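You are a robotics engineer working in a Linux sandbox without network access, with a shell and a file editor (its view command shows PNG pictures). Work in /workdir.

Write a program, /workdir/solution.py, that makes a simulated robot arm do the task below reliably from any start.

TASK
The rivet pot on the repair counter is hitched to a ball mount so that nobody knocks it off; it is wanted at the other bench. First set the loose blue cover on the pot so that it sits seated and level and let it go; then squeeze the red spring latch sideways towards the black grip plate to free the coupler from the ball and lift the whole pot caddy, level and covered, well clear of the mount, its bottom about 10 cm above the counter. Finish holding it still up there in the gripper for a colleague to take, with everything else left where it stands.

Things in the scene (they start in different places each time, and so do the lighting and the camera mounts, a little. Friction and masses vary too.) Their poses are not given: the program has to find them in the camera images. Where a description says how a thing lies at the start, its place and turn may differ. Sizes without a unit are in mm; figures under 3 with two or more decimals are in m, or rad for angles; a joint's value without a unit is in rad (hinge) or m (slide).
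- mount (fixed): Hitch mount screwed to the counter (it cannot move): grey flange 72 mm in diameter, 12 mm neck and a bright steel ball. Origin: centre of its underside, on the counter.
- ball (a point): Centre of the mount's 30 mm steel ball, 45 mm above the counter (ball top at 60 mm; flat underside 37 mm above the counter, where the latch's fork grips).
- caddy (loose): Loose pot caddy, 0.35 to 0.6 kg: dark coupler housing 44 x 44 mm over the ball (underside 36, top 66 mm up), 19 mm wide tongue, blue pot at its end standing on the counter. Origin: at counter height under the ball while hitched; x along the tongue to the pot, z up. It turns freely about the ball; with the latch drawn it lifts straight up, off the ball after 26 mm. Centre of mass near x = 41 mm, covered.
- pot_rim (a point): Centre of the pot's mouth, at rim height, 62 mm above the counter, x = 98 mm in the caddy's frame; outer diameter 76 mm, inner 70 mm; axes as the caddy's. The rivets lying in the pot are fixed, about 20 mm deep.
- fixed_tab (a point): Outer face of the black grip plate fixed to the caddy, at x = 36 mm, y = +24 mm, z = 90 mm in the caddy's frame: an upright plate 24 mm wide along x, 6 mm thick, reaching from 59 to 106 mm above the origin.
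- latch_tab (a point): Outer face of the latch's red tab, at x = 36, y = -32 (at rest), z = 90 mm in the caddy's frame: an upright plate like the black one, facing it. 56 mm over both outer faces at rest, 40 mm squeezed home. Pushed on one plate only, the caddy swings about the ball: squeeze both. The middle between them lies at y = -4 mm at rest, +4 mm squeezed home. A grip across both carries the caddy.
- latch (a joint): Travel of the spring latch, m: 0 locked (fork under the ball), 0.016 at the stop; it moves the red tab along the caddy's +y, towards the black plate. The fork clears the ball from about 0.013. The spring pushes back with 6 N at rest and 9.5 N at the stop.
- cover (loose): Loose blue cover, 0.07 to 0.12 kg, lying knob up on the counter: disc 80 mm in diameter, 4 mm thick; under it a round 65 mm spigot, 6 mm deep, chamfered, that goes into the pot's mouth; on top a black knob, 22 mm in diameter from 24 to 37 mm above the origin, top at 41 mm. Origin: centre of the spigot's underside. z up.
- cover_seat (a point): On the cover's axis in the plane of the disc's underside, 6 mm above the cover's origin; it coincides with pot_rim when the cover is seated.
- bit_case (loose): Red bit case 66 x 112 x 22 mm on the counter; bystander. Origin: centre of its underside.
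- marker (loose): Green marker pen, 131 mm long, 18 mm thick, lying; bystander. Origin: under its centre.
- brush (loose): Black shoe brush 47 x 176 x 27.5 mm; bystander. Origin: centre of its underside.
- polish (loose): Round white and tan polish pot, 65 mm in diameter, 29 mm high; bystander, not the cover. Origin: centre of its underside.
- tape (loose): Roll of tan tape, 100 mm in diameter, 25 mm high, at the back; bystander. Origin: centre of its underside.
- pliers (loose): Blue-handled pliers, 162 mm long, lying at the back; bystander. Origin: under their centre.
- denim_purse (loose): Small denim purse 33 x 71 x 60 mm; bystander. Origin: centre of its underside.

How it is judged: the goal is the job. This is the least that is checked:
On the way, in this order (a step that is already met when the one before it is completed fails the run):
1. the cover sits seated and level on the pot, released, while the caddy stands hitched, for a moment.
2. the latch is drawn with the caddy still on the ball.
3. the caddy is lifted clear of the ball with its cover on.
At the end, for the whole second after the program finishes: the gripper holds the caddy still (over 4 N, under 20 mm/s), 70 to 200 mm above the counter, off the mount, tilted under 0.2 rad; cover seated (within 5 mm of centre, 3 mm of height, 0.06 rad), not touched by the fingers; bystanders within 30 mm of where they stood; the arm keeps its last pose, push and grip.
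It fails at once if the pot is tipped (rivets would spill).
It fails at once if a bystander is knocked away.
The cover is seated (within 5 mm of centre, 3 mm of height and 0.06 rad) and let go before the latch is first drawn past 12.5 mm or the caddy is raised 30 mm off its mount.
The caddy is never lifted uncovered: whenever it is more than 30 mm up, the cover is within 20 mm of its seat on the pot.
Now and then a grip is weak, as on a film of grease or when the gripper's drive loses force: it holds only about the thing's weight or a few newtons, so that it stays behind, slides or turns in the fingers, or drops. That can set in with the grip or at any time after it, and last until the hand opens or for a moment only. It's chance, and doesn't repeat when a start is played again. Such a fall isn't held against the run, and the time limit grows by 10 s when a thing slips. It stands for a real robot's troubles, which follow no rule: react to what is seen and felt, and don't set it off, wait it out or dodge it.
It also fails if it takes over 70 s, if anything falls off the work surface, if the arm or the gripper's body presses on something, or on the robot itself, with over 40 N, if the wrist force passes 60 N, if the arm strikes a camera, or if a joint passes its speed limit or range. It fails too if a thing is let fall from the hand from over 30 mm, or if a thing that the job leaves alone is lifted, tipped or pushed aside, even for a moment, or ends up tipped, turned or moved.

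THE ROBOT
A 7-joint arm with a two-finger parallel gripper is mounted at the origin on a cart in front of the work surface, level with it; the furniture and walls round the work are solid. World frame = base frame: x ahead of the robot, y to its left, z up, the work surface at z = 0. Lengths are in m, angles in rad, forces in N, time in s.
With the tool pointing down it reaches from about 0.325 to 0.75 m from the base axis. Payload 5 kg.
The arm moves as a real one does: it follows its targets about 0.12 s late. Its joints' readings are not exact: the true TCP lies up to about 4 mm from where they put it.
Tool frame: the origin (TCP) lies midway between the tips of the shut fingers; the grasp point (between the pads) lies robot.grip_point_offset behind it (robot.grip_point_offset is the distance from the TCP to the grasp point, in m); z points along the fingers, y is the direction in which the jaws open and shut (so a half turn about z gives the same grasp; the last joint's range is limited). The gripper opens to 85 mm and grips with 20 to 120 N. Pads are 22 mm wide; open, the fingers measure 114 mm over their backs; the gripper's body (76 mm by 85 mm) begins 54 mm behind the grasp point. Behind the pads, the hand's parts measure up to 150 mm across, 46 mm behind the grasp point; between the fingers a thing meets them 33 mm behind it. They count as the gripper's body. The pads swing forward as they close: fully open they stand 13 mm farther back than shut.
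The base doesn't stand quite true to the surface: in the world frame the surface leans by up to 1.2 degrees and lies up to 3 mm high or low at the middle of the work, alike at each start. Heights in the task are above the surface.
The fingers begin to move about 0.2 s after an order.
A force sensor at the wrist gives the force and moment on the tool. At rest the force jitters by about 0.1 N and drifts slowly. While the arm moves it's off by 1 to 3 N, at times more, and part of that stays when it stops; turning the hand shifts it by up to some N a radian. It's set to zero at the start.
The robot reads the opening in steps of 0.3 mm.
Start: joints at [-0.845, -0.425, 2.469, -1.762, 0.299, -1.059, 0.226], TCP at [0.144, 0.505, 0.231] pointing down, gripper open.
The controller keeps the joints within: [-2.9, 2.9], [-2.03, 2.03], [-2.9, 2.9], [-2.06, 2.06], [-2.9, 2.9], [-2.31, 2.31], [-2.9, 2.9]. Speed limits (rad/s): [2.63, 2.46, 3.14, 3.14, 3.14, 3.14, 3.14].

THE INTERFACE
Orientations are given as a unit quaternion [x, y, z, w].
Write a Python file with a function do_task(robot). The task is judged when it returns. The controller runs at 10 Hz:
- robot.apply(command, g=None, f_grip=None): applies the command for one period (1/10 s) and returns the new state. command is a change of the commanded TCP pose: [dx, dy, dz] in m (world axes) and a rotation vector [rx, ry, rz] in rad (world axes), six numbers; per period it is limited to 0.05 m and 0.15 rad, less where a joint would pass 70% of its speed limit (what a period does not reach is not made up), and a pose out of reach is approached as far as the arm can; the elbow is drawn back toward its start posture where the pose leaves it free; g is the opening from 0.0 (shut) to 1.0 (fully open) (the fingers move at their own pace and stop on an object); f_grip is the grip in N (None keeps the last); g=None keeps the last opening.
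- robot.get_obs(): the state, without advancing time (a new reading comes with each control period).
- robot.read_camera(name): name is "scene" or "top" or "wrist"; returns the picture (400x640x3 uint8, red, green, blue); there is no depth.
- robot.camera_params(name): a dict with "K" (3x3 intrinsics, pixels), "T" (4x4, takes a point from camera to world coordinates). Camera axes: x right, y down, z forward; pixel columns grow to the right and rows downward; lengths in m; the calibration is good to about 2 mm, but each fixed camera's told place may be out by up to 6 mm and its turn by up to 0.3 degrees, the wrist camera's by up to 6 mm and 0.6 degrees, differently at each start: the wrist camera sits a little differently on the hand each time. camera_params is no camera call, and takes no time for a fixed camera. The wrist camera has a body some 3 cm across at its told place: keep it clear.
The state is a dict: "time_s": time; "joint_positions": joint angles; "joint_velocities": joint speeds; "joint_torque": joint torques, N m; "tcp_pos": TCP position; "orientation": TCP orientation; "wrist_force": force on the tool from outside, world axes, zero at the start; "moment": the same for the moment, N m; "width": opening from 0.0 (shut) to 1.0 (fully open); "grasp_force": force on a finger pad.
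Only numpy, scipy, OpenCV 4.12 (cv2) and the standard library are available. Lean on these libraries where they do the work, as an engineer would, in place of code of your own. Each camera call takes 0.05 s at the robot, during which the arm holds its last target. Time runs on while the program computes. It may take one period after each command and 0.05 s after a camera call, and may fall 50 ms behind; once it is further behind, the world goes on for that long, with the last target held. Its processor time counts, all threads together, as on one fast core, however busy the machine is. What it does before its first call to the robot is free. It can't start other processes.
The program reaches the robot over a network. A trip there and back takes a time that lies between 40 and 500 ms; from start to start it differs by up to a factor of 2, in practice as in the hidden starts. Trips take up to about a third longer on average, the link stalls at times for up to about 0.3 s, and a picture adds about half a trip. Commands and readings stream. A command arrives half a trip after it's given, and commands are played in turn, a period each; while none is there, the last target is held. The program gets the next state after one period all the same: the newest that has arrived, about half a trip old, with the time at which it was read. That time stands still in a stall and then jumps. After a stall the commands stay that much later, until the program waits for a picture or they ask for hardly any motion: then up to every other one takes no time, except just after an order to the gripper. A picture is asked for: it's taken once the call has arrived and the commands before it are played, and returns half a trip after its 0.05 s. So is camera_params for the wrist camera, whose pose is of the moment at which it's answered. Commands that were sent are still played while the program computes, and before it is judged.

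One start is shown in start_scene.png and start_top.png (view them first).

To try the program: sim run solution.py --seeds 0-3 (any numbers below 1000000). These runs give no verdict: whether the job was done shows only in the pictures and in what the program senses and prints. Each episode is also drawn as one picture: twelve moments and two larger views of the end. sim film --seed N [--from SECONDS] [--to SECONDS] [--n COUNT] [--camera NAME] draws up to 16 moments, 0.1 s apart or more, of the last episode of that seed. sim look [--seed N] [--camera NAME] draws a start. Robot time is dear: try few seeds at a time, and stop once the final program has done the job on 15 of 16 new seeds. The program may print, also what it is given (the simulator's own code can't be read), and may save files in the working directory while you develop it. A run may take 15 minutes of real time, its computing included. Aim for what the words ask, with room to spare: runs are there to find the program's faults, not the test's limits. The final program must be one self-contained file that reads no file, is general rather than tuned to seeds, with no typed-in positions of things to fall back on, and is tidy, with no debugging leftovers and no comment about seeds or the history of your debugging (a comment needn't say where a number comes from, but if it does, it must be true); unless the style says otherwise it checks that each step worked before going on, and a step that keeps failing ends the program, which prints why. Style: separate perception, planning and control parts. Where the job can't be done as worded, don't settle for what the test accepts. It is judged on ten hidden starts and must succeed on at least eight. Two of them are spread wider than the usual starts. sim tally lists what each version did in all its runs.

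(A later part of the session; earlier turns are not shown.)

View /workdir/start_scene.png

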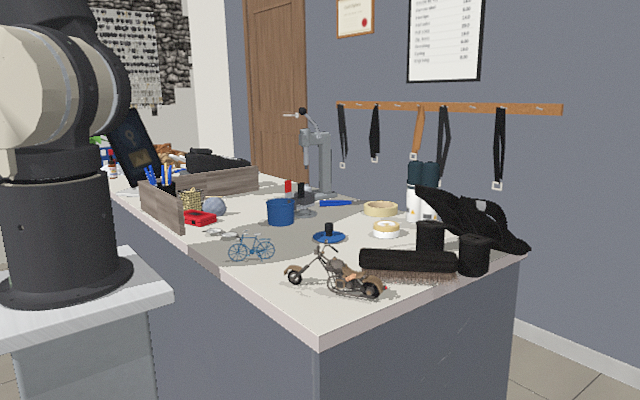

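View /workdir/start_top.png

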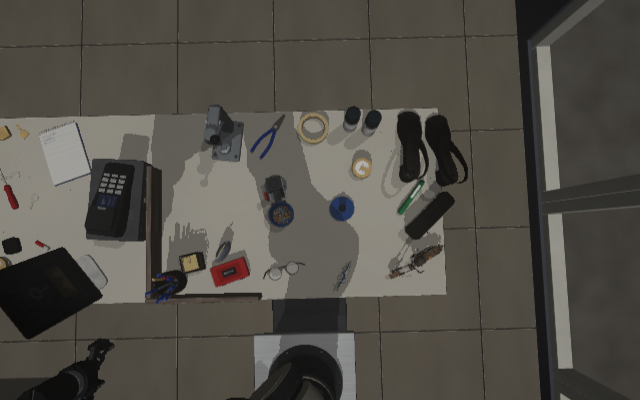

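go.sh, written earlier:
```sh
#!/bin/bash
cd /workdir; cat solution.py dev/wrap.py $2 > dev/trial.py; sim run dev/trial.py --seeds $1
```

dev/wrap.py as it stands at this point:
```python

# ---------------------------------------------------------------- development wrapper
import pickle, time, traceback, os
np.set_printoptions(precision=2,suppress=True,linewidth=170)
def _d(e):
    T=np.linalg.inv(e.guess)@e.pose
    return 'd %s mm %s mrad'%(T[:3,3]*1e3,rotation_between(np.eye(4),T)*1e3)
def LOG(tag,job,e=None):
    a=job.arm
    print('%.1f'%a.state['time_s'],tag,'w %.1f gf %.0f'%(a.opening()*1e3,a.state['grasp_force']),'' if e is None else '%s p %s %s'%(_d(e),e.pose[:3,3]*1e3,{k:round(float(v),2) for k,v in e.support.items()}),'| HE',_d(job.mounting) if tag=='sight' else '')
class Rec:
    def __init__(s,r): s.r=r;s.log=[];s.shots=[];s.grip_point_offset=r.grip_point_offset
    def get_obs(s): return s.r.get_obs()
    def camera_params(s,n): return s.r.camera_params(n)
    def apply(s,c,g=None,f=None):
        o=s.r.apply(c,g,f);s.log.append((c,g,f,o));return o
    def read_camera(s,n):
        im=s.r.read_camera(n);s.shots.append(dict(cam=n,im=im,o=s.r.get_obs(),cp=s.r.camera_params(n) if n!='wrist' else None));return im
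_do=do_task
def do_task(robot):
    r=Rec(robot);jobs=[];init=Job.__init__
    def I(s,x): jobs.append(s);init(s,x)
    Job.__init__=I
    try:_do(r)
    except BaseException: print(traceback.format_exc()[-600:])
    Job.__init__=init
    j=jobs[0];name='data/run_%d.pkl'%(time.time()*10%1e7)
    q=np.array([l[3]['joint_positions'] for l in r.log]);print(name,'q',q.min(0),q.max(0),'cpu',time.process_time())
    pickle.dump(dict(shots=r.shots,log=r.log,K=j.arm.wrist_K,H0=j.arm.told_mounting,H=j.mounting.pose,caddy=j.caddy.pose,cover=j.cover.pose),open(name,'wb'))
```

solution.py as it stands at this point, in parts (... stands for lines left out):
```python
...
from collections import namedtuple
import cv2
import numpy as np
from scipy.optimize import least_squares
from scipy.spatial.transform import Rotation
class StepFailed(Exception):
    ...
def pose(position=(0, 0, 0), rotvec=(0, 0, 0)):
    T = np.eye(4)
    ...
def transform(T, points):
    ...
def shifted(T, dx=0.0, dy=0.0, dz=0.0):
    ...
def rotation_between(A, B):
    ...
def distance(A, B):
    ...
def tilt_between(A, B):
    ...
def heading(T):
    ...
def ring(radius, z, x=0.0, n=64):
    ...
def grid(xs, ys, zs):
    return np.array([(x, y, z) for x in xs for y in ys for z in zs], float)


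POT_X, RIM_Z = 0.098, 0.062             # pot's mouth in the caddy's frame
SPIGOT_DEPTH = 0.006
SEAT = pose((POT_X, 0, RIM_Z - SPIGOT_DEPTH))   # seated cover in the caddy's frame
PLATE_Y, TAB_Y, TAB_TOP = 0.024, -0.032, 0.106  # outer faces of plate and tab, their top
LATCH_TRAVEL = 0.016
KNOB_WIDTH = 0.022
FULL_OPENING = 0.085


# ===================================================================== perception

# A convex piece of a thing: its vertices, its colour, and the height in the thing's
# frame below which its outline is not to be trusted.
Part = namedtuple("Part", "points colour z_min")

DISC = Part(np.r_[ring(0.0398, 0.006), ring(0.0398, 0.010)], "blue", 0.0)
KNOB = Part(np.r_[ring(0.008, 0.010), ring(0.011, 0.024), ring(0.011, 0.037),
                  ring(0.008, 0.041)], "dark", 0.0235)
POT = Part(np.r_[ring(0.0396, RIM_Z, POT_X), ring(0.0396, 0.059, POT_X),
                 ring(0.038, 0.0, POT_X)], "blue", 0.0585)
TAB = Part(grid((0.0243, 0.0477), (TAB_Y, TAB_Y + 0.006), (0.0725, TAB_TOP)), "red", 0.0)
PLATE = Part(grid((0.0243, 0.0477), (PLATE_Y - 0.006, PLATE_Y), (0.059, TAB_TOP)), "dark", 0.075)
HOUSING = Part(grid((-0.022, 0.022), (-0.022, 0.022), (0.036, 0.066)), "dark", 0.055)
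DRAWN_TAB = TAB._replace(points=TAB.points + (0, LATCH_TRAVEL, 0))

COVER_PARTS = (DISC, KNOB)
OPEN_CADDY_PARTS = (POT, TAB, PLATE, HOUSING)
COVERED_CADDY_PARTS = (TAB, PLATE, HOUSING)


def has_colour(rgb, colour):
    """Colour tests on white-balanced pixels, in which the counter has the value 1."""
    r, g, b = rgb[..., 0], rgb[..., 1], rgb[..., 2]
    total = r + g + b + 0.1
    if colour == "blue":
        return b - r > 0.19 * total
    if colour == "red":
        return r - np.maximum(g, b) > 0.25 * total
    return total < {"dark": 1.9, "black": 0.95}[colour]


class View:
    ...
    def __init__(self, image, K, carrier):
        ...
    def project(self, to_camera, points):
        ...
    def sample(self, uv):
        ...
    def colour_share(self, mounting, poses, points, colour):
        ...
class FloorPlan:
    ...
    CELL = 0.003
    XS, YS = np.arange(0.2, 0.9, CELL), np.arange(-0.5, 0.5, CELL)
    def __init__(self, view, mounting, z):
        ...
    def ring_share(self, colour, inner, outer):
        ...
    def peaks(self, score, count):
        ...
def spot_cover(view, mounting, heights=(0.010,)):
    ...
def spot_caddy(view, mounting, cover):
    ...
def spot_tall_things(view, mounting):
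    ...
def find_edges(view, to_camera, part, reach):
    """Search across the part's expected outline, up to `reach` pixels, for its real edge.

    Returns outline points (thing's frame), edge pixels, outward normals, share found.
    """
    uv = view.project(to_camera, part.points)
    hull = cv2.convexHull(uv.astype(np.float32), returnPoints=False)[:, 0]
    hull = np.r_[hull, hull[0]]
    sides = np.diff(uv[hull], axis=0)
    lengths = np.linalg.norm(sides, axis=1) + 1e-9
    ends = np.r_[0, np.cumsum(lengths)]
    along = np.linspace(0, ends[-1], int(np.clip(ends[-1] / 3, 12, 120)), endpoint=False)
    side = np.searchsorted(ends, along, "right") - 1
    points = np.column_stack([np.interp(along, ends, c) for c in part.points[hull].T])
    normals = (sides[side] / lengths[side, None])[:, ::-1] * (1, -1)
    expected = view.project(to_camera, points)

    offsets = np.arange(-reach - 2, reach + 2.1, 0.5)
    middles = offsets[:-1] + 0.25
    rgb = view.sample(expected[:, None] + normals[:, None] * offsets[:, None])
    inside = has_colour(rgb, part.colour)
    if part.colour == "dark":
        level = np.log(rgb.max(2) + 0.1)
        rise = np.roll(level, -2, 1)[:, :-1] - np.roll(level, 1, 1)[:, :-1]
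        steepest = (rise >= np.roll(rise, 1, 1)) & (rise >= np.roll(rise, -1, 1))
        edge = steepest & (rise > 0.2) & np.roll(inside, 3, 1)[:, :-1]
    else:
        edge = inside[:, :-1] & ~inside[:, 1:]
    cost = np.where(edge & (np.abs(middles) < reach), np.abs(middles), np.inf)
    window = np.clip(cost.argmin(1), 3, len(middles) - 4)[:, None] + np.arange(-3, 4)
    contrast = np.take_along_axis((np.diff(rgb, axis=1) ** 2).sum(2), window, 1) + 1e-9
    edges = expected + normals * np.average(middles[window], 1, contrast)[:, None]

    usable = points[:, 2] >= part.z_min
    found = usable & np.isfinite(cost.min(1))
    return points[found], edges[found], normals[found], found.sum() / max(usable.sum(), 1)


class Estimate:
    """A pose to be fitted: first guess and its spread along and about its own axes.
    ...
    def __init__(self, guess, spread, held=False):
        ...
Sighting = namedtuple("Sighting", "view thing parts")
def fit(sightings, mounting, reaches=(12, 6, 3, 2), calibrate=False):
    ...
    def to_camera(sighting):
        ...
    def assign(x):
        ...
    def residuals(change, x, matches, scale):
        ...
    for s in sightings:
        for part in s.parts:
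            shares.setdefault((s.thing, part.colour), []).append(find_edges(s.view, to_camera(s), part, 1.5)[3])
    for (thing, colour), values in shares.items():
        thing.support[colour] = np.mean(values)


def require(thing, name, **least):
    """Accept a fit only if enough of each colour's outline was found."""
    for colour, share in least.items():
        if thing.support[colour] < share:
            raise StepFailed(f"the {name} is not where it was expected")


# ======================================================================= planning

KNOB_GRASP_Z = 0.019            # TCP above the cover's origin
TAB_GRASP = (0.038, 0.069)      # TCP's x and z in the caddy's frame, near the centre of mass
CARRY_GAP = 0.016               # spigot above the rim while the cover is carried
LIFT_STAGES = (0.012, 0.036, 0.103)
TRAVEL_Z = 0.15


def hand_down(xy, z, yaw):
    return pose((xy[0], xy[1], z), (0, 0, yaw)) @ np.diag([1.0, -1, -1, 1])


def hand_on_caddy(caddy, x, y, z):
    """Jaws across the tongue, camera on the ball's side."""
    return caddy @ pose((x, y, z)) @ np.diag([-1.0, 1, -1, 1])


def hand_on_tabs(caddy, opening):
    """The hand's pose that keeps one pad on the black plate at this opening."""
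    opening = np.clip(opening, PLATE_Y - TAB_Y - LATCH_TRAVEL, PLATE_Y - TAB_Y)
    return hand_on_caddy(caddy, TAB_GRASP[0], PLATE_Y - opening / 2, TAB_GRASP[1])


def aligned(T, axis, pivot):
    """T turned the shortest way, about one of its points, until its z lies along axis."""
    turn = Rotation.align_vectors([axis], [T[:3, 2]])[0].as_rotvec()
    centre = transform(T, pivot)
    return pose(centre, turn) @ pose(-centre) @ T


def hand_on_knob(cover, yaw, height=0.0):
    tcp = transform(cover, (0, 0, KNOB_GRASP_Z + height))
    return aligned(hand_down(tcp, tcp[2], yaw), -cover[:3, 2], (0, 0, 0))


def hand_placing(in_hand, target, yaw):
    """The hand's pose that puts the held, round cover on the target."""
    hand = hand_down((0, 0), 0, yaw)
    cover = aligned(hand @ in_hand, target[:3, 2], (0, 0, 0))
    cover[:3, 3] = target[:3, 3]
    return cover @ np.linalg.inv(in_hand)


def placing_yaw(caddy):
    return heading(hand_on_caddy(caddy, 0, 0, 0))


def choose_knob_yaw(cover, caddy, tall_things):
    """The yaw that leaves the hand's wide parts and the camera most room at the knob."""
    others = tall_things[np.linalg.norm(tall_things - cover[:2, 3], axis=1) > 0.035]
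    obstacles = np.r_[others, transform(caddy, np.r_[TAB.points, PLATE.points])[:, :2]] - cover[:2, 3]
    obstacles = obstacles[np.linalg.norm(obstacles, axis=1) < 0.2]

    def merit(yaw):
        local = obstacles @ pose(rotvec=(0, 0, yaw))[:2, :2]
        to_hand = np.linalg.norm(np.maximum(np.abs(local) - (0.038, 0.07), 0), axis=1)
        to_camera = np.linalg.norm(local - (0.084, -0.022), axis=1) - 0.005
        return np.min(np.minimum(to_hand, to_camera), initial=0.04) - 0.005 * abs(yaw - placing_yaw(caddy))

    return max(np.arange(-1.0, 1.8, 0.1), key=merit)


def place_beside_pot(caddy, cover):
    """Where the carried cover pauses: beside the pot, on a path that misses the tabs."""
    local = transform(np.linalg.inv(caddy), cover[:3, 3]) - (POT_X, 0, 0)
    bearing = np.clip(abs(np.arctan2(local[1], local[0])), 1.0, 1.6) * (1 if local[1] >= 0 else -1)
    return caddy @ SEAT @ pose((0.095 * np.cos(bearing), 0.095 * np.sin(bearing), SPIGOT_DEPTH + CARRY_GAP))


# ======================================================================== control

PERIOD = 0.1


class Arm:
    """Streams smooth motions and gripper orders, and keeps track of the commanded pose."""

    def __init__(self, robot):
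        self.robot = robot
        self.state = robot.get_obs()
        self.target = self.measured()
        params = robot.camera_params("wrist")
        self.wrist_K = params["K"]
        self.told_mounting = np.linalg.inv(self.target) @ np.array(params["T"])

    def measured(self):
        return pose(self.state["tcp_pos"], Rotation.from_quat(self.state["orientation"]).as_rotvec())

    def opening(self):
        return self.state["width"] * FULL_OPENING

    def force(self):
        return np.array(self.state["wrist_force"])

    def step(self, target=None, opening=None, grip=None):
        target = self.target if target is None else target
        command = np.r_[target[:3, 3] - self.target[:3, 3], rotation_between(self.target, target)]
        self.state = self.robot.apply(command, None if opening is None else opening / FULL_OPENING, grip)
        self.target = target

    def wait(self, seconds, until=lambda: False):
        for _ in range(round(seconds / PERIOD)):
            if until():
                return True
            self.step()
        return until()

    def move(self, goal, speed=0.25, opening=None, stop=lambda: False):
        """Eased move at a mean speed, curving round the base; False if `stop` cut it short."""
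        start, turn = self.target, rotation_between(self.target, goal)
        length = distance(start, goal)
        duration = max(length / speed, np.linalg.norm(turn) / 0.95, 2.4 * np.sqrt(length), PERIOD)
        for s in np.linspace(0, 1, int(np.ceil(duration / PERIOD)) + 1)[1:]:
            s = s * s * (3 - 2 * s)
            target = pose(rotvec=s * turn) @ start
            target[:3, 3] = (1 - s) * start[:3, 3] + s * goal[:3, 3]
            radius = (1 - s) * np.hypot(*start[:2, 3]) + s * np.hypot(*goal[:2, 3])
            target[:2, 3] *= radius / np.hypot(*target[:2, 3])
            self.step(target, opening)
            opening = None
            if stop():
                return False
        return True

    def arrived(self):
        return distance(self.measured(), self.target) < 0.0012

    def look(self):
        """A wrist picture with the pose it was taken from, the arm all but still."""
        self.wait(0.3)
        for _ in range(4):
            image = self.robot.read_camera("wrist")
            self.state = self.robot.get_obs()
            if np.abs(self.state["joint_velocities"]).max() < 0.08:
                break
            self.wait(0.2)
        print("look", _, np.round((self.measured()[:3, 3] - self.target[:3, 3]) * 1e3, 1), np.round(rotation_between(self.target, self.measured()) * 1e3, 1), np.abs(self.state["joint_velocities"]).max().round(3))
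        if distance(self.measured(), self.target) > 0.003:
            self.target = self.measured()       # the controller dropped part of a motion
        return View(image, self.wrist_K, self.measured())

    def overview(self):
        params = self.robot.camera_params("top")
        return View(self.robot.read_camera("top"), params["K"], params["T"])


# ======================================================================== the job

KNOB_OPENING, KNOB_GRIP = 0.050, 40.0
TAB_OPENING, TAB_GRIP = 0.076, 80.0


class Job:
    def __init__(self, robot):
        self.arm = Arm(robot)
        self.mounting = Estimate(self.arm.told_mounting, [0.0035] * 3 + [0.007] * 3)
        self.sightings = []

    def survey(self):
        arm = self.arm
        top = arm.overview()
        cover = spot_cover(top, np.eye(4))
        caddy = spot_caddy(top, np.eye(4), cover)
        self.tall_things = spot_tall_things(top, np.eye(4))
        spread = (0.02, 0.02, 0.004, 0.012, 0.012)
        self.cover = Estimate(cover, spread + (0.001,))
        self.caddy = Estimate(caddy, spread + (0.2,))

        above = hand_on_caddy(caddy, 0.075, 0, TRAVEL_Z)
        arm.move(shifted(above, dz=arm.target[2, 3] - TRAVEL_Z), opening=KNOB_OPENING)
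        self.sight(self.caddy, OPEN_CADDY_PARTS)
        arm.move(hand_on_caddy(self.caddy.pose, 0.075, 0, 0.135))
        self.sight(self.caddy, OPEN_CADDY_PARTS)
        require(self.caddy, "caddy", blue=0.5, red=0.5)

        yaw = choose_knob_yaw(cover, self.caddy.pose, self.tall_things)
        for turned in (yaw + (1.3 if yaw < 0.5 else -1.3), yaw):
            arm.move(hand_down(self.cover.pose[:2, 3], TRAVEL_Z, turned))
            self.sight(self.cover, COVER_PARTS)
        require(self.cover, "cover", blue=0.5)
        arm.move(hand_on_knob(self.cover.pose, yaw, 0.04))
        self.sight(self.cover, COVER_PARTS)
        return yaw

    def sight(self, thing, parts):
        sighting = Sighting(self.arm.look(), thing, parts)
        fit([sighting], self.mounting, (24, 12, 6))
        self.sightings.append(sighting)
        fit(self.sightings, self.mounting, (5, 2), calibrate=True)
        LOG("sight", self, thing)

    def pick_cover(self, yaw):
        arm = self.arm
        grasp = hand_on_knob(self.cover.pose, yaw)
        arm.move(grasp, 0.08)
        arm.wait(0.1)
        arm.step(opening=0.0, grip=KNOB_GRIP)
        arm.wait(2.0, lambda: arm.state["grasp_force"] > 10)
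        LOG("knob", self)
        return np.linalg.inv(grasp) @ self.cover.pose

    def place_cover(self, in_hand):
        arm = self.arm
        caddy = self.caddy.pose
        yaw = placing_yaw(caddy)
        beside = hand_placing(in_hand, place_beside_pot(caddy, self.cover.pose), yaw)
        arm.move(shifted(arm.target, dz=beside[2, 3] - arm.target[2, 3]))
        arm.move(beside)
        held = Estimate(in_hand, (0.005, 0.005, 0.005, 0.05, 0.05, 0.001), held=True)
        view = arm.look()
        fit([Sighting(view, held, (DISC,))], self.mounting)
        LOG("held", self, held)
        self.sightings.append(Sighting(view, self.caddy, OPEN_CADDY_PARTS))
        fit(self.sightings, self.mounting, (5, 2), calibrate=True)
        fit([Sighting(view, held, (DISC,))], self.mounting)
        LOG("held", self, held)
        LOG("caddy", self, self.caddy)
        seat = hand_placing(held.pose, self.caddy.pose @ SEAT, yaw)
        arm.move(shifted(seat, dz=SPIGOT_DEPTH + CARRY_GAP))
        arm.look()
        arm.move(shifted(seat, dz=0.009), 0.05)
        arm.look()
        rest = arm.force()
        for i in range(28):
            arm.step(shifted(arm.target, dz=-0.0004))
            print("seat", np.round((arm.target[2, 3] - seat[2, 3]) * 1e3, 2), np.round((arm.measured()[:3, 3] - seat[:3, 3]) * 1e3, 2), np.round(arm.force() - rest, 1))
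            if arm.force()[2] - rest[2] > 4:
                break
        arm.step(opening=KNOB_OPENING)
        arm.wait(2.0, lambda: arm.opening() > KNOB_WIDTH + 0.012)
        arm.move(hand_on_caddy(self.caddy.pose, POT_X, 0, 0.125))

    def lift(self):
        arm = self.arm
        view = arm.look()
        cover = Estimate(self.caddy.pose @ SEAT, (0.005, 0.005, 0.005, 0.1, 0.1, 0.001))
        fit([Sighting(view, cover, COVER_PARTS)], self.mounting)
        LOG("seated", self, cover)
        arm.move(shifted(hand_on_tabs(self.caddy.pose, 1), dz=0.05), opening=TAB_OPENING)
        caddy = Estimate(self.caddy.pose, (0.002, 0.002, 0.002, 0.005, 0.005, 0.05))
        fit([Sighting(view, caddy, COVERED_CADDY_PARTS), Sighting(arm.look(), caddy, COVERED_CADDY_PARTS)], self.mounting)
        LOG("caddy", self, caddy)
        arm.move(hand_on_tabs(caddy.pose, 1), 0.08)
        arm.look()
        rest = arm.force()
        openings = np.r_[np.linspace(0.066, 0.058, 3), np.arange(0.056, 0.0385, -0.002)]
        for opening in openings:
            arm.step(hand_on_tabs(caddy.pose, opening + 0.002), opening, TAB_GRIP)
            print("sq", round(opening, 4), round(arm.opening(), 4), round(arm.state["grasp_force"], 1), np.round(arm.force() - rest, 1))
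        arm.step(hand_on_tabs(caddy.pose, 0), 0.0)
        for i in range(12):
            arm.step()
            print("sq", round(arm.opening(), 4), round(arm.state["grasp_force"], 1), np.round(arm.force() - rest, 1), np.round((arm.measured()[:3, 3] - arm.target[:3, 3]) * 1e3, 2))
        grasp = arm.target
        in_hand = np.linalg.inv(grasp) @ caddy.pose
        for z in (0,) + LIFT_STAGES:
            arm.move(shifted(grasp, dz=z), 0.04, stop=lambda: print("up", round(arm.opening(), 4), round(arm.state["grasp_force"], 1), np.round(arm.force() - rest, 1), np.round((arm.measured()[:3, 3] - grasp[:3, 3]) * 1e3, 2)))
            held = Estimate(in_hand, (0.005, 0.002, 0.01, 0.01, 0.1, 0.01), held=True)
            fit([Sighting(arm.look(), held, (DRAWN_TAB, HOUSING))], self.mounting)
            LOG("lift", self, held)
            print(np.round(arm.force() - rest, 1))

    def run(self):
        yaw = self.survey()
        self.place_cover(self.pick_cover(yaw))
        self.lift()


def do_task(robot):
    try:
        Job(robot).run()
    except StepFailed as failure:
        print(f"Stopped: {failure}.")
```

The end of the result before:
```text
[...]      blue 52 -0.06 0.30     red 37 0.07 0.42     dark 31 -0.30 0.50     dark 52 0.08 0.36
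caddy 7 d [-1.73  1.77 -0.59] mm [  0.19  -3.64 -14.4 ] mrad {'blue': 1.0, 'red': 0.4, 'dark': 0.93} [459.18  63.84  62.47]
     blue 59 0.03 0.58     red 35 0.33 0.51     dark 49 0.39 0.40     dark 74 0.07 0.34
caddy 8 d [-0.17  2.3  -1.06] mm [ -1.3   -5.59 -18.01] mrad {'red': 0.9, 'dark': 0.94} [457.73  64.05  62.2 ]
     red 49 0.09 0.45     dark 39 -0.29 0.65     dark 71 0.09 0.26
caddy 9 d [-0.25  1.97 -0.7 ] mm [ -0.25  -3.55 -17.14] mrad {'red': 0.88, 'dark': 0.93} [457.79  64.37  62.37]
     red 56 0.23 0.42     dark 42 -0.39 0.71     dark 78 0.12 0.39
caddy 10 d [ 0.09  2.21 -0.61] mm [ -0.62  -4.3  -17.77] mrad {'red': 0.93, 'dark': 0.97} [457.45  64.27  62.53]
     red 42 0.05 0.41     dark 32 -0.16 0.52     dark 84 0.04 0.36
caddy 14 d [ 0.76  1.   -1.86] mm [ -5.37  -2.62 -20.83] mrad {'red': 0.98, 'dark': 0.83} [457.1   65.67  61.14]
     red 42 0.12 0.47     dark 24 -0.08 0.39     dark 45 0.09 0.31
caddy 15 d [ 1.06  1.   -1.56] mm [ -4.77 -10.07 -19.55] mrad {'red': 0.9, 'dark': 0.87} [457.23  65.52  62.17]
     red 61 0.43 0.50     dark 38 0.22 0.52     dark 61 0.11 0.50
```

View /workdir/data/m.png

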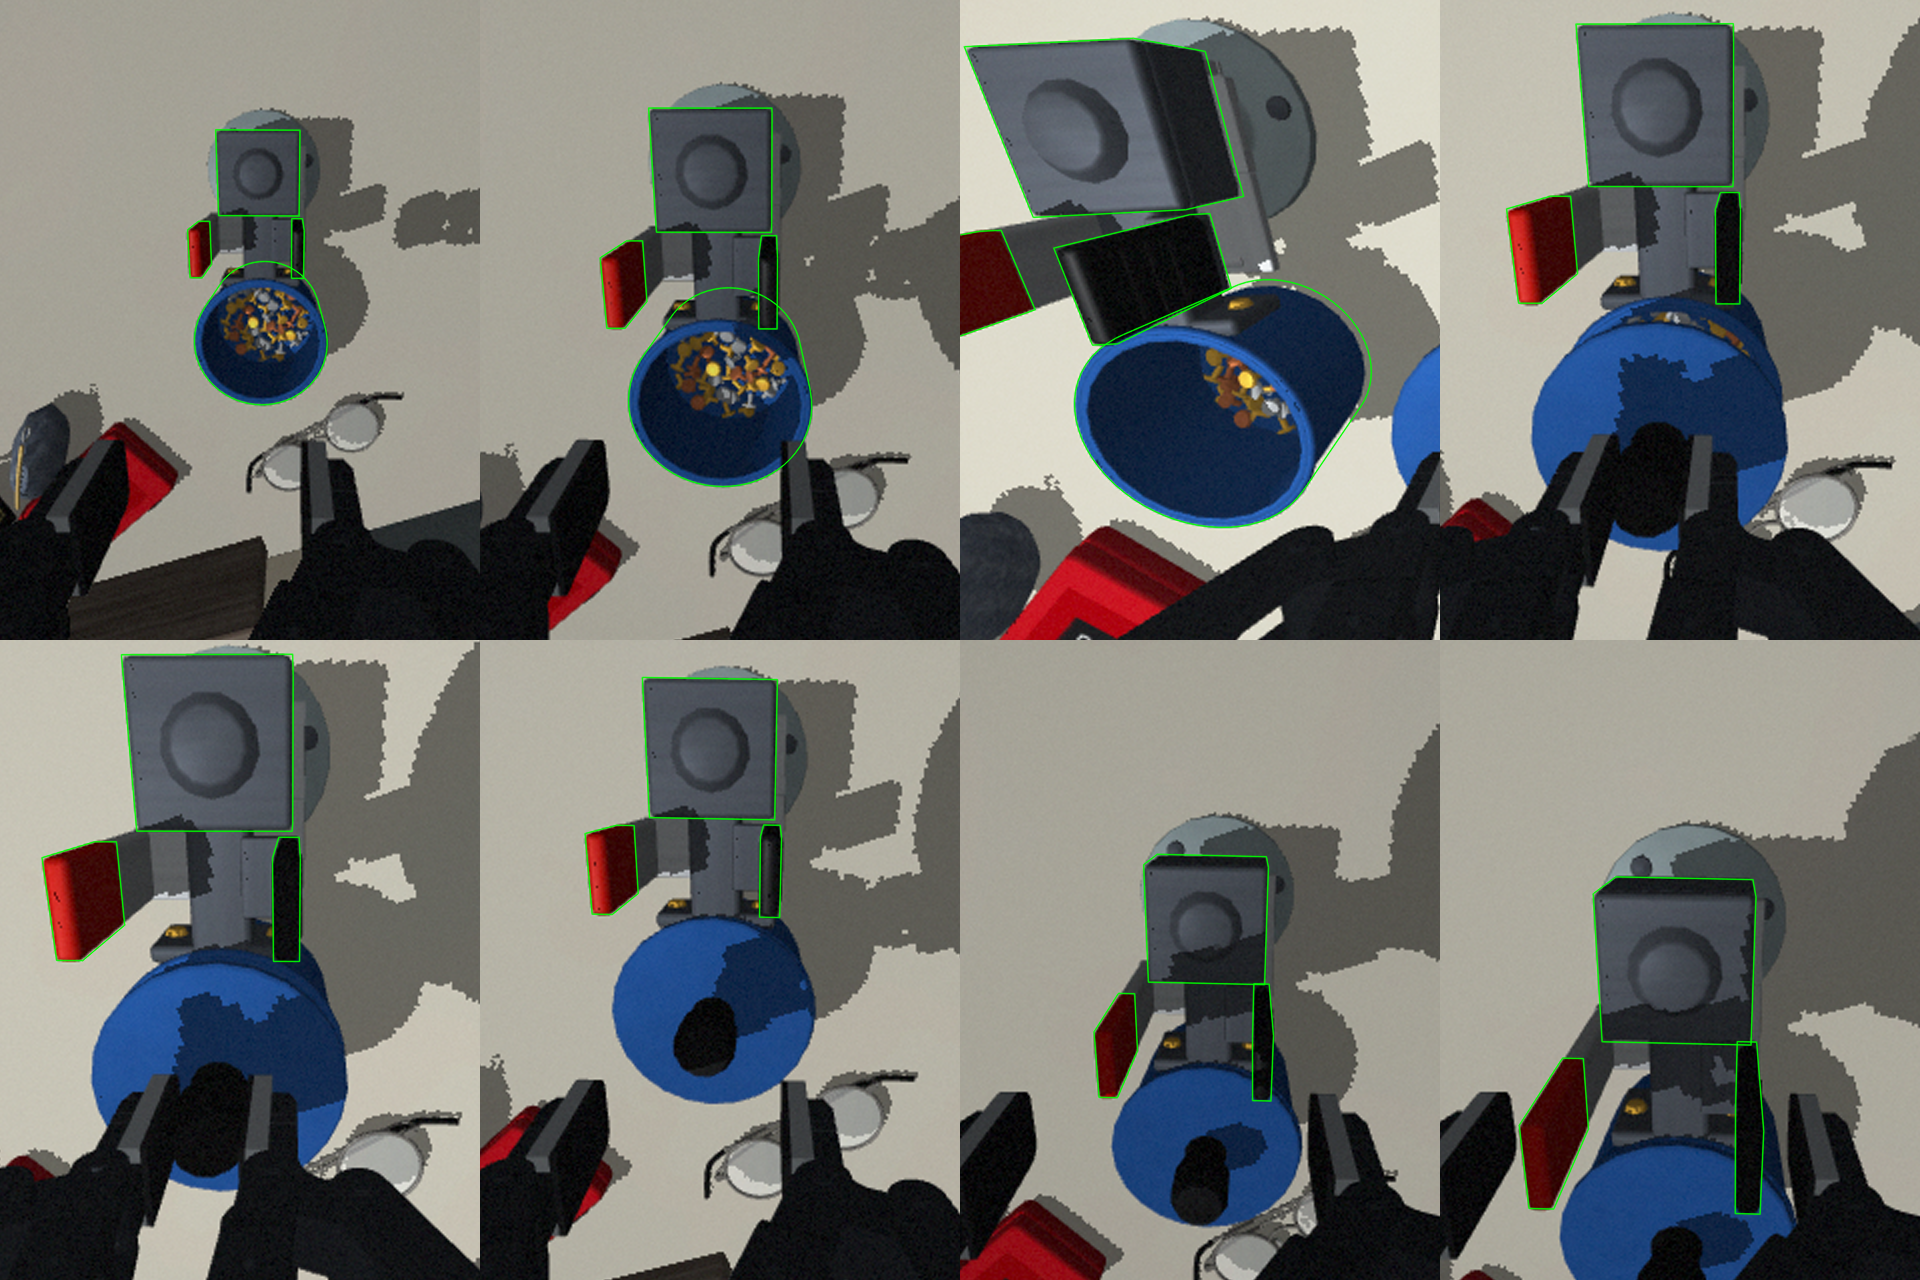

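```bash
cd /workdir; python3 - <<'E'
s=open('solution.py').read()
head=s[:s.index('# ======================================================================= planning')]
head=head.replace("ring(0.038, 0.0, POT_X)","ring(0.037, 0.0, POT_X)")
head=head.replace('''    usable = points[:, 2] >= part.z_min
''','''    size = np.array(view.rgb.shape[1::-1])
    usable = (points[:, 2] >= part.z_min) & np.all(np.abs(expected - size / 2) < size / 2 - reach - 4, axis=1)
''')
head=head.replace('''DRAWN_TAB = TAB._replace(points=TAB.points + (0, LATCH_TRAVEL, 0))
''','')
head=head.replace('''COVERED_CADDY_PARTS = (TAB, PLATE, HOUSING)
''','''COVERED_CADDY_PARTS = (TAB, PLATE, HOUSING)


def gripped_caddy_parts(opening):
    """The covered caddy with its tab pushed in as far as the jaws' opening says."""
    travel = np.clip(REST_WIDTH - opening, 0, LATCH_TRAVEL)
    return TAB._replace(points=TAB.points + (0, travel, 0)), PLATE, HOUSING
''')
head=head.replace('''LATCH_TRAVEL = 0.016
''','''LATCH_TRAVEL = 0.016
REST_WIDTH = PLATE_Y - TAB_Y
HOME_WIDTH = REST_WIDTH - LATCH_TRAVEL
''')
a=head.index('def require(')
head=head[:a]+'''def measure(view, mounting, guesses, parts, spread, held=False):
    """Fit one thing in one view from each guess in turn, and keep the best supported fit."""
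    best = None
    for guess in guesses:
        thing = Estimate(guess, spread, held)
        fit([Sighting(view, thing, parts)], mounting)
        if best is None or sum(thing.support.values()) > sum(best.support.values()):
            best = thing
        if min(best.support.values()) > 0.7:
            break
    return best


def supported(thing, **least):
    """Whether enough of each colour's outline was found to believe the fit."""
    return all(thing.support[colour] >= share for colour, share in least.items())


def guess_moved_caddy(view, mounting, last):
    """Likely poses of a caddy that has swung, slid, or landed with its coupler on the ball."""
    heel = (POT_X + 0.038, 0, 0)
    turns = [pose(rotvec=(0, 0, yaw)) @ pose(heel, (0, pitch, 0)) @ pose(np.negative(heel))
             for yaw in np.arange(-0.6, 0.61, 0.06) for pitch in (0, 0.1, 0.2)]
    steps = np.arange(-0.03, 0.031, 0.006)
    shifts = np.array([last @ pose(shift) for shift in grid(steps, steps, (0,))])
    poses = (shifts[:, None] @ np.array(turns)).reshape(-1, 4, 4)

    def share(points, colour):
        return view.colour_share(mounting, poses, points, colour)

    score = (share(grid((0.026, 0.036, 0.046), (TAB_Y + 0.003,), (0.076, 0.09, 0.104)), "red")
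             + share(grid((-0.019, 0.019), (-0.019, 0, 0.019), (0.066,)), "dark")
             + share(grid((0.026, 0.046), (PLATE_Y - 0.003,), (0.08, 0.104)), "black")
             + share(ring(0.037, RIM_Z, POT_X, 12), "blue"))
    return poses[np.argsort(-score)[:6]]


def is_seated(cover, caddy):
    offset = transform(np.linalg.inv(caddy @ SEAT), cover[:3, 3])
    return np.hypot(*offset[:2]) < 0.004 and abs(offset[2]) < 0.0028 and tilt_between(cover, caddy) < 0.05


'''
rest='''# ======================================================================= planning

KNOB_GRASP_Z = 0.019            # TCP above the cover's origin
TAB_GRASP_X, TAB_GRASP_Z = 0.038, 0.071     # pad tips in the caddy's frame, near its centre of mass
HOVER = SPIGOT_DEPTH + 0.016    # the carried cover above its seat
LIFT_STAGES = (0.014, 0.040, 0.102)
LOOK_Z, SEARCH_Z = 0.15, 0.22


def hand_down(xy, z, yaw):
    return pose((xy[0], xy[1], z), (0, 0, yaw)) @ np.diag([1.0, -1, -1, 1])


def hand_on_caddy(caddy, x, y, z):
    """Jaws across the tongue, camera on the ball's side."""
    return caddy @ pose((x, y, z)) @ np.diag([-1.0, 1, -1, 1])


def pad_setback(opening):
    """How far the pads stand behind their shut place: they swing on links, 13 mm in all."""
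    link, shut = 0.057, -0.103
    return link * (np.sqrt(1 - shut ** 2) - np.sqrt(1 - (shut + opening / 2 / link) ** 2))


def hand_on_tabs(caddy, opening=REST_WIDTH):
    """The hand's pose that keeps one pad still on the black plate at this opening."""
    opening = np.clip(opening, HOME_WIDTH, REST_WIDTH)
    return hand_on_caddy(caddy, TAB_GRASP_X, PLATE_Y - opening / 2, TAB_GRASP_Z - pad_setback(opening))


def aligned(T, axis):
    """T turned the shortest way about its origin until its z lies along the axis."""
    turned = T.copy()
    turned[:3, :3] = Rotation.align_vectors([axis], [T[:3, 2]])[0].as_matrix() @ T[:3, :3]
    return turned


def levelled(T):
    return aligned(T, (0, 0, 1))


def hand_on_knob(cover, yaw, height=0.0):
    tcp = transform(cover, (0, 0, KNOB_GRASP_Z + height))
    return aligned(hand_down(tcp, tcp[2], yaw), -cover[:3, 2])


def hand_placing(in_hand, target, yaw):
    """The hand's pose that puts the held, round cover on the target."""
    cover = aligned(hand_down((0, 0), 0, yaw) @ in_hand, target[:3, 2])
    cover[:3, 3] = target[:3, 3]
    return cover @ np.linalg.inv(in_hand)


def placing_yaw(caddy):
    return heading(hand_on_caddy(caddy, 0, 0, 0))


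def choose_knob_yaw(cover, caddy, tall_things):
    """The yaw that leaves the hand's wide parts and the camera most room at the knob."""
    others = tall_things[np.linalg.norm(tall_things - cover[:2, 3], axis=1) > 0.035]
    obstacles = np.r_[others, transform(caddy, np.r_[TAB.points, PLATE.points])[:, :2]] - cover[:2, 3]
    obstacles = obstacles[np.linalg.norm(obstacles, axis=1) < 0.2]

    def merit(yaw):
        local = obstacles @ pose(rotvec=(0, 0, yaw))[:2, :2]
        to_hand = np.linalg.norm(np.maximum(np.abs(local) - (0.038, 0.07), 0), axis=1)
        to_camera = np.linalg.norm(local - (0.084, -0.022), axis=1) - 0.005
        return np.min(np.minimum(to_hand, to_camera), initial=0.04) - 0.005 * abs(yaw - placing_yaw(caddy))

    if cover[2, 3] > RIM_Z / 2:         # up on the pot, only the tabs are in the way
        return placing_yaw(caddy)
    return max(np.arange(-1.0, 1.8, 0.1), key=merit)


def place_beside_pot(caddy, cover):
    """Where the carried cover pauses: beside the pot, on a path that misses the tabs."""
    local = transform(np.linalg.inv(caddy), cover[:3, 3]) - (POT_X, 0, 0)
    bearing = 1.55 if local[1] > -0.03 else -1.55
    return levelled(caddy @ SEAT @ pose((0.1 * np.cos(bearing), 0.1 * np.sin(bearing), HOVER)))


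def path(start, goal, speed, period):
    """Poses, one per period, of a minimum-jerk move that curves round the robot's base.

    Near the base the elbow is at its limit and other joints must move fast, so there
    the hand goes in and out more slowly.
    """
    s = np.linspace(0, 1, 50)
    points = start[:3, 3] + np.outer(s, goal[:3, 3] - start[:3, 3])
    radius = np.interp(s, (0, 1), (np.hypot(*start[:2, 3]), np.hypot(*goal[:2, 3])))
    points[:, :2] *= (radius / np.hypot(*points[:, :2].T))[:, None]
    steps = np.linalg.norm(np.diff(points, axis=0), axis=1) + 1e-9
    effort = np.r_[0, np.cumsum(steps + 3 * np.abs(np.diff(radius)) * np.clip((0.52 - radius[1:]) / 0.04, 0, 1))]
    turn = rotation_between(start, goal)
    duration = max(effort[-1] / speed, np.linalg.norm(turn) / 0.75, 0.4 + 3 * np.sqrt(steps.sum()))
    for t in np.linspace(0, 1, int(np.ceil(duration / period)) + 1)[1:]:
        here = np.interp(t ** 3 * (10 - 15 * t + 6 * t * t) * effort[-1], effort, s)
        target = pose(rotvec=here * turn) @ start
        target[:3, 3] = [np.interp(here, s, c) for c in points.T]
        yield target


# ======================================================================== control

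PERIOD = 0.1
BUMP_FORCE = 25.0


class Arm:
    """Streams motions and gripper orders, and keeps track of the commanded pose."""

    def __init__(self, robot):
        self.robot = robot
        self.state = robot.get_obs()
        self.home = self.target = self.measured()
        params = robot.camera_params("wrist")
        self.wrist_K = params["K"]
        self.told_mounting = np.linalg.inv(self.home) @ np.array(params["T"])

    def measured(self):
        return pose(self.state["tcp_pos"], Rotation.from_quat(self.state["orientation"]).as_rotvec())

    def opening(self):
        return self.state["width"] * FULL_OPENING

    def pad_force(self):
        return self.state["grasp_force"]

    def force(self):
        return np.array(self.state["wrist_force"])

    def step(self, target=None, opening=None, grip=None):
        target = self.target if target is None else target
        command = np.r_[target[:3, 3] - self.target[:3, 3], rotation_between(self.target, target)]
        self.state = self.robot.apply(command, None if opening is None else opening / FULL_OPENING, grip)
        self.target = target

    def wait(self, seconds, until=lambda: False):
        for _ in range(round(seconds / PERIOD)):
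            if until():
                return True
            self.step()
        return until()

    def open_to(self, opening):
        self.step(opening=opening)
        if not self.wait(2.5, lambda: self.opening() > opening - 0.004):
            raise StepFailed("the gripper does not open")

    def move(self, goal, speed=0.22, opening=None, stop=lambda: False):
        """Move at a mean speed; False if `stop` cut it short.  A bump makes it back off."""
        before, trail = self.force(), [self.target]
        for target in path(self.target, goal, speed, PERIOD):
            self.step(target, opening)
            opening = None
            trail.append(target)
            if np.linalg.norm(self.force() - before) > BUMP_FORCE:
                for earlier in trail[:-8:-1][2::2] or trail[:1]:
                    self.step(earlier)
                raise StepFailed("the hand met something on its way")
            if stop():
                return False
        return True

    def settle(self):
        """Wait until the hand is quiet on its target, making up motion the controller dropped."""
        for _ in range(3):
            readings = {}
            for _ in range(14):
                self.step()
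                readings[self.state["time_s"]] = self.state["tcp_pos"]
                quiet = len(readings) >= 3 and np.ptp(list(readings.values())[-3:], axis=0).max() < 0.001
                if quiet and distance(self.measured(), self.target) < 0.003:
                    return
            goal, self.target = self.target, self.measured()
            self.move(goal, 0.05)
        raise StepFailed("the arm cannot reach its goal")

    def lower(self, goal, speed, touch):
        """Creep to the goal; if the upward force grows by `touch`, stay where that was felt."""
        start, before = self.target, self.force()
        count = int(np.ceil(distance(start, goal) / speed / PERIOD))
        for i in range(1, count + 12):
            self.step(shifted(start, *(goal[:3, 3] - start[:3, 3]) * min(i / max(count, 1), 1)))
            if self.force()[2] - before[2] > touch:
                self.step(shifted(self.target, dz=max(self.measured()[2, 3] - self.target[2, 3], 0)))
                return False
            if i > count and self.measured()[2, 3] < goal[2, 3] + 0.0007:
                break
        return True

    def snap(self):
        """A wrist picture with the hand's pose at that moment."""
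        image = self.robot.read_camera("wrist")
        self.state = self.robot.get_obs()
        return View(image, self.wrist_K, self.measured())

    def look(self):
        self.settle()
        return self.snap()

    def overview(self):
        params = self.robot.camera_params("top")
        return View(self.robot.read_camera("top"), params["K"], params["T"])


# ======================================================================== the job

KNOB_OPENING, KNOB_GRIP = 0.050, 20.0   # a light grip, so that the knob slides before forces grow
TAB_OPENING, TAB_GRIP = 0.076, 80.0
DRAWN_WIDTH = HOME_WIDTH + 0.002
TRIES = 5

ROUGH_LEVEL = (0.02, 0.02, 0.005, 0.015, 0.015)     # spreads of a thing found on the counter
ROUGH = (0.02, 0.02, 0.02, 0.15, 0.15)              # ... of a thing that may lie anyhow
NEAR = (0.004, 0.004, 0.004, 0.01, 0.01)            # ... of a thing measured before
ROUND = (0.001,)                                    # the cover's turn cannot be seen


class Job:
    def __init__(self, robot):
        self.arm = Arm(robot)
        self.mounting = Estimate(self.arm.told_mounting, [0.0035] * 3 + [0.007] * 3)
        self.calibrated = False
        self.cover = self.caddy = self.tall_things = None
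        self.covered = False

    def run(self):
        """Do the steps in order; after a failed one, look again and go on from what is found."""
        take_stock = self.survey
        failures = {}
        while True:
            stage = "finding the cover and the caddy"
            try:
                take_stock()
                take_stock = self.look_again
                if not self.covered:
                    stage = "covering the pot"
                    self.seat_cover(self.pick_cover())
                stage = "lifting the caddy"
                self.lift_caddy(self.draw_latch())
                print("Done: the covered caddy is held above its mount.")
                return
            except StepFailed as failure:
                failures[stage] = failures.get(stage, 0) + 1
                if failures[stage] >= TRIES:
                    print(f"Giving up on {stage}: {failure}.")
                    return
                print(f"Trouble while {stage}: {failure}; trying again.")

    # ---------------------------------------------------------------- finding things

    def survey(self):
        arm, fixed = self.arm, np.eye(4)
        arm.move(arm.home, opening=KNOB_OPENING) if distance(arm.target, arm.home) > 0.01 else None
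        top = arm.overview()
        self.cover = spot_cover(top, fixed)
        caddy = spot_caddy(top, fixed, self.cover)
        self.tall_things = spot_tall_things(top, fixed)
        arm.move(hand_on_caddy(caddy, 0.06, 0, SEARCH_Z), opening=KNOB_OPENING)
        view = arm.look()
        guesses = [caddy, *guess_moved_caddy(view, self.mounting.pose, caddy)]
        self.accept_caddy(measure(view, self.mounting, guesses, OPEN_CADDY_PARTS, ROUGH_LEVEL + (0.2,)))

    def accept_caddy(self, caddy):
        if not supported(caddy, red=0.5, dark=0.4):
            raise StepFailed("the caddy is not where it was expected")
        self.caddy = caddy.pose

    def refresh_caddy(self, view):
        self.accept_caddy(measure(view, self.mounting, [self.caddy], COVERED_CADDY_PARTS, NEAR + (0.05,)))

    def check_covered(self, view):
        cover = measure(view, self.mounting, [self.caddy @ SEAT], COVER_PARTS, (0.005,) * 3 + (0.1, 0.1) + ROUND)
        self.covered = supported(cover, blue=0.4, dark=0.5) and is_seated(cover.pose, self.caddy)
        return self.covered

    def look_again(self):
        """Let go, rise, and find the caddy and the cover wherever they have ended up."""
        arm = self.arm
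        arm.open_to(min(max(arm.opening() + 0.025, KNOB_OPENING), TAB_OPENING))
        arm.move(shifted(arm.target, dz=max(LOOK_Z + 0.02 - arm.target[2, 3], 0)))
        arm.move(hand_on_caddy(levelled(self.caddy), 0.08, 0, LOOK_Z + 0.02), opening=TAB_OPENING)
        view = arm.look()
        guesses = [self.caddy, *guess_moved_caddy(view, self.mounting.pose, self.caddy)]
        self.accept_caddy(measure(view, self.mounting, guesses, COVERED_CADDY_PARTS, ROUGH + (0.2,)))
        if tilt_between(self.caddy, np.eye(4)) > 0.45:
            raise StepFailed("the caddy has fallen over")
        if self.check_covered(view):
            return
        heights = (0.01, 0.04, 0.07)
        try:
            self.cover = spot_cover(view, self.mounting.pose, heights)
        except StepFailed:
            arm.move(shifted(arm.target, dz=SEARCH_Z - arm.target[2, 3]))
            arm.move(arm.home)
            self.cover = spot_cover(arm.overview(), np.eye(4))
            arm.move(hand_down(self.cover[:2, 3], SEARCH_Z, 0))

    # ---------------------------------------------------------------- the cover

    def approach_knob(self):
        """Measure the cover on the way down; the first time, a turn of the hand calibrates the camera."""
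        arm = self.arm
        yaw = choose_knob_yaw(self.cover, self.caddy, self.tall_things)
        cover = Estimate(self.cover, (ROUGH if self.calibrated else ROUGH_LEVEL) + ROUND)
        sightings = []

        def sight(hand):
            arm.move(hand, opening=KNOB_OPENING)
            sightings.append(Sighting(arm.look(), cover, COVER_PARTS))
            fit(sightings[-1:], self.mounting, (24, 12, 6))
            fit(sightings, self.mounting, (5, 2), calibrate=not self.calibrated)
            if not supported(cover, blue=0.35, dark=0.4):
                raise StepFailed("the cover is not seen lying knob up")

        if not self.calibrated:
            sight(hand_down(cover.pose[:2, 3], LOOK_Z, yaw + (1.3 if yaw < 0.5 else -1.3)))
        sight(hand_down(cover.pose[:2, 3], LOOK_Z, yaw))
        if tilt_between(cover.pose, np.eye(4)) > 0.6:
            raise StepFailed("the cover stands too steep to be gripped")
        sight(hand_on_knob(cover.pose, yaw, 0.04))
        self.calibrated, self.cover = True, cover.pose
        return hand_on_knob(self.cover, yaw)

    def holds_knob(self):
        return abs(self.arm.opening() - KNOB_WIDTH) < 0.006

    def measure_held_cover(self, in_hand):
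        guesses = [in_hand @ pose((0, 0, -slide)) for slide in (0, 0.012)]
        cover = measure(self.arm.look(), self.mounting, guesses, (DISC,), (0.006,) * 3 + (0.05, 0.05) + ROUND, held=True)
        if not (self.holds_knob() and supported(cover, blue=0.35)):
            raise StepFailed("the cover has left the fingers")
        return cover.pose

    def pick_cover(self):
        """Grip the knob and try the grip just off the ground; returns the cover's pose in the hand."""
        arm = self.arm
        grasp = self.approach_knob()
        arm.move(grasp, 0.05)
        for opening in (0.032, 0.027, 0.024, 0.022, 0.020, 0.0):
            arm.step(opening=opening, grip=KNOB_GRIP)
        arm.wait(0.1)
        arm.move(shifted(grasp, dz=0.016))
        expected = np.linalg.inv(grasp) @ self.cover
        in_hand = self.measure_held_cover(expected)
        if in_hand[2, 3] - expected[2, 3] > 0.005 or arm.pad_force() < 6:
            arm.lower(shifted(grasp, dz=max(in_hand[2, 3] - expected[2, 3], 0)), 0.015, 4.0)
            raise StepFailed("the grip on the knob is weak")
        return in_hand

    def carry(self, goal):
        if not self.arm.move(goal, stop=lambda: not self.holds_knob()):
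            raise StepFailed("the cover has left the fingers")

    def seat_cover(self, in_hand):
        arm = self.arm
        yaw = placing_yaw(self.caddy)
        beside = place_beside_pot(self.caddy, self.cover)
        for _ in range(3):
            pause = hand_placing(in_hand, beside, yaw)
            self.carry(shifted(arm.target, dz=max(pause[2, 3] - arm.target[2, 3], 0)))
            self.carry(pause)
            in_hand = self.measure_held_cover(in_hand)
            if abs(in_hand[1, 3]) < 0.003:      # the knob is midway between the pads
                self.mounting.pose = shifted(self.mounting.pose, dy=-in_hand[1, 3])
                in_hand = shifted(in_hand, dy=-in_hand[1, 3])
            self.carry(hand_placing(in_hand, self.caddy @ SEAT @ pose((0, 0, HOVER)), yaw))
            self.refresh_caddy(arm.look())
            seated = hand_placing(in_hand, self.caddy @ SEAT, yaw)
            self.carry(shifted(seated, dz=SPIGOT_DEPTH + 0.006))
            arm.settle()
            if arm.lower(seated, 0.007, 3.0) or arm.target[2, 3] < seated[2, 3] + SPIGOT_DEPTH / 2:
                break
        arm.open_to(KNOB_OPENING)
        arm.move(hand_on_caddy(self.caddy, POT_X - 0.008, 0, 0.13), opening=TAB_OPENING)
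        view = arm.look()
        self.refresh_caddy(view)
        if not self.check_covered(view):
            raise StepFailed("the cover does not sit level on the pot")

    # ---------------------------------------------------------------- the caddy

    def draw_latch(self):
        """Squeeze the tab home and take the weight; returns the caddy's pose in the hand."""
        arm = self.arm
        arm.move(hand_on_tabs(self.caddy) @ pose((0, 0, -0.055)), opening=TAB_OPENING)
        arm.move(hand_on_tabs(self.caddy), 0.04)
        self.refresh_caddy(arm.look())
        arm.move(hand_on_tabs(self.caddy))
        for opening in np.r_[0.066, 0.061, 0.058, np.arange(REST_WIDTH, HOME_WIDTH - 0.001, -0.0016)]:
            arm.step(hand_on_tabs(self.caddy, opening), opening, TAB_GRIP)
        in_hand = np.linalg.inv(arm.target) @ self.caddy
        if not arm.wait(1.5, lambda: arm.opening() < DRAWN_WIDTH):
            raise StepFailed("the latch does not go home")
        # The full grip moves the pads forward, so it only comes on with the pot off the counter.
        arm.move(shifted(arm.target, dz=0.003))
        arm.step(opening=0.0)
        if not arm.wait(1.5, self.holds_tabs):
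            raise StepFailed("the grip on the tabs is weak")
        return in_hand

    def holds_tabs(self):
        return HOME_WIDTH - 0.008 < self.arm.opening() < DRAWN_WIDTH and self.arm.pad_force() > 20

    def measure_held_caddy(self, in_hand):
        """The caddy's pose in the hand, or None if it is no longer between the fingers."""
        view = self.arm.look()
        guesses = [in_hand @ pose((0, 0, -slide)) for slide in (0, 0.01, 0.02, 0.03)]
        caddy = measure(view, self.mounting, guesses, gripped_caddy_parts(self.arm.opening()),
                        (0.005, 0.002, 0.01, 0.01, 0.1, 0.01), held=True)
        if self.arm.opening() > HOME_WIDTH - 0.008 and supported(caddy, red=0.25, dark=0.35):
            return caddy.pose
        return None

    def lift_caddy(self, in_hand):
        """Lift in stages, checking after each, and twice at the top, that nothing slides."""
        arm = self.arm
        first = in_hand
        upright = levelled(self.caddy)
        for height in LIFT_STAGES + LIFT_STAGES[-1:]:
            goal = shifted(self.caddy, dz=height) if height < LIFT_STAGES[-1] else shifted(upright, dz=height - upright[2, 3])
            firm = arm.move(goal @ np.linalg.inv(first), 0.05, stop=lambda: not self.holds_tabs())
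            now = self.measure_held_caddy(in_hand)
            if now is None:
                raise StepFailed("the caddy has left the fingers")
            in_hand = now
            slide = np.linalg.norm(transform(np.linalg.inv(now), (0, 0, 0)) - transform(np.linalg.inv(first), (0, 0, 0)))
            if not (firm and self.holds_tabs()) or slide > 0.005 or tilt_between(now, first) > 0.07:
                self.set_caddy_down(now)
                raise StepFailed("the caddy slides in the fingers")

    def set_caddy_down(self, in_hand):
        """Put the caddy back as it stood, slowly where the ball and the counter are met."""
        arm = self.arm
        down = self.caddy @ np.linalg.inv(in_hand)
        height = arm.target[2, 3] - down[2, 3]
        if height > 0.03:
            arm.move(shifted(down, dz=0.03), 0.08)
        arm.lower(shifted(arm.target, dz=min(down[2, 3] - arm.target[2, 3], 0)), 0.012, 10.0)


def do_task(robot):
    Job(robot).run()
'''
open('solution.py','w').write(head+rest)
s=open('dev/wrap.py').read()
a=s.index('def LOG');b=s.index('class Rec')
s=s[:a]+'''VERB=True
JOBS=[]
def say(*a):
    if VERB:
        A=JOBS[-1].arm;print('%5.1f w%.1f g%.0f'%(A.state['time_s'],A.opening()*1e3,A.pad_force()),*a)
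_measure=measure
def measure(*a,**k):
    e=_measure(*a,**k);say(sys._getframe(1).f_code.co_name,_d(e),'p',e.pose[:3,3]*1e3,{k:round(float(v),2) for k,v in e.support.items()});return e
_ak=Job.approach_knob
def ak(s):
    r=_ak(s);say('knob',s.cover[:3,3]*1e3,s.cover[:2,2]*1e3,'yaw %.1f'%heading(r),'HE',_d(s.mounting));return r
Job.approach_knob=ak
_lo=Arm.lower
def lo(s,g,*a):
    f=s.force();r=_lo(s,g,*a);say('lower',r,(s.measured()[:3,3]-g[:3,3])*1e3,s.force()-f);return r
Arm.lower=lo
import sys
'''+s[b:]
s=s.replace("jobs=[];","jobs=JOBS;").replace("j=jobs[0]","j=jobs[-1]").replace("j.caddy.pose","j.caddy").replace("j.cover.pose","j.cover")
open('dev/wrap.py','w').write(s)
E
dev/go.sh 2
```

```text
seed 2: ran (40.2 s, 0.19 s of it while the program computed)
  peaks (forces smoothed over 0.04 s; joint_speed as a share of its limit): {'wrist_N': 13.43, 'joint_speed': 0.72}
  printed:
      3.5 w50.0 g0 survey d [ 6.75  5.72 -1.55] mm [ 3.29 -8.89 -4.64] mrad p [545.    30.91  -1.55] {'blue': 1.0, 'red': 1.0, 'dark': 0.81}
     10.2 w50.0 g0 knob [ 667.58 -134.51   -3.26] [8.09 8.76] yaw -0.8 HE d [ 0.5  -4.54 -3.11] mm [-1.18 -4.61 -1.85] mrad
     13.2 w20.7 g20 measure_held_cover d [-0.3  -0.19 -0.17] mm [-2.41  2.49 -0.01] mrad p [-0.07  0.35 19.17] {'blue': 0.82}
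     19.5 w20.7 g20 measure_held_cover d [ 0.02  0.04 -0.02] mm [ 2.04 -3.22  0.  ] mrad p [-0.08  0.31 19.19] {'blue': 0.81}
     21.3 w20.7 g20 refresh_caddy d [-4.38 -1.92  0.8 ] mm [ 0.13 -4.57  1.06] mrad p [549.78  31.22  -0.8 ] {'red': 0.96, 'dark': 0.91}
     24.4 w20.7 g20 lower True [-0.11  0.19  0.57] [-0.01 -0.13  0.14]
     26.6 w76.1 g0 refresh_caddy d [ 0.07 -0.07  0.84] mm [-1.06 -1.98  0.93] mrad p [549.75  31.31   0.04] {'red': 0.97, 'dark': 0.9}
     26.6 w76.1 g0 check_covered d [-0.47 -0.12 -0.46] mm [ 6.5  14.73 -0.  ] mrad p [458.9   64.31  57.08] {'blue': 0.94, 'dark': 1.0}
     29.5 w76.1 g0 refresh_caddy d [ 0.11 -0.78 -1.06] mm [-7.64  0.44 -7.96] mrad p [549.9   32.08  -1.03] {'red': 0.87, 'dark': 0.83}
     34.7 w36.3 g83 measure_held_caddy d [-1.69  0.48 -1.67] mm [ 11.4   25.93 -19.29] mrad p [39.69 -3.52 71.19] {'red': 0.75, 'dark': 0.79}
     36.0 w36.3 g83 measure_held_caddy d [-0.28  0.13  0.4 ] mm [-0.    0.79 -1.63] mrad p [39.96 -3.39 70.79] {'red': 0.75, 'dark': 0.8}
     37.9 w36.3 g83 measure_held_caddy d [-0.18 -0.23 -0.48] mm [-1.3   5.33 -0.21] mrad p [40.15 -3.61 71.26] {'red': 0.68, 'dark': 0.75}
     38.9 w36.3 g83 measure_held_caddy d [-0.03  0.12  0.26] mm [ 0.48 -0.14 -1.31] mrad p [40.17 -3.49 70.99] {'red': 0.73, 'dark': 0.76}
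    Done: the covered caddy is held above its mount.
    data/run_2254379.pkl q [-2.75 -1.77  1.36 -2.06  0.3  -1.83 -0.74] [-0.85 -0.43  2.76 -1.14  1.69 -0.64  0.72] cpu 1.654371506
seed 2 drawn, picture: /workdir/pics/film_6_2.png
1 run
```

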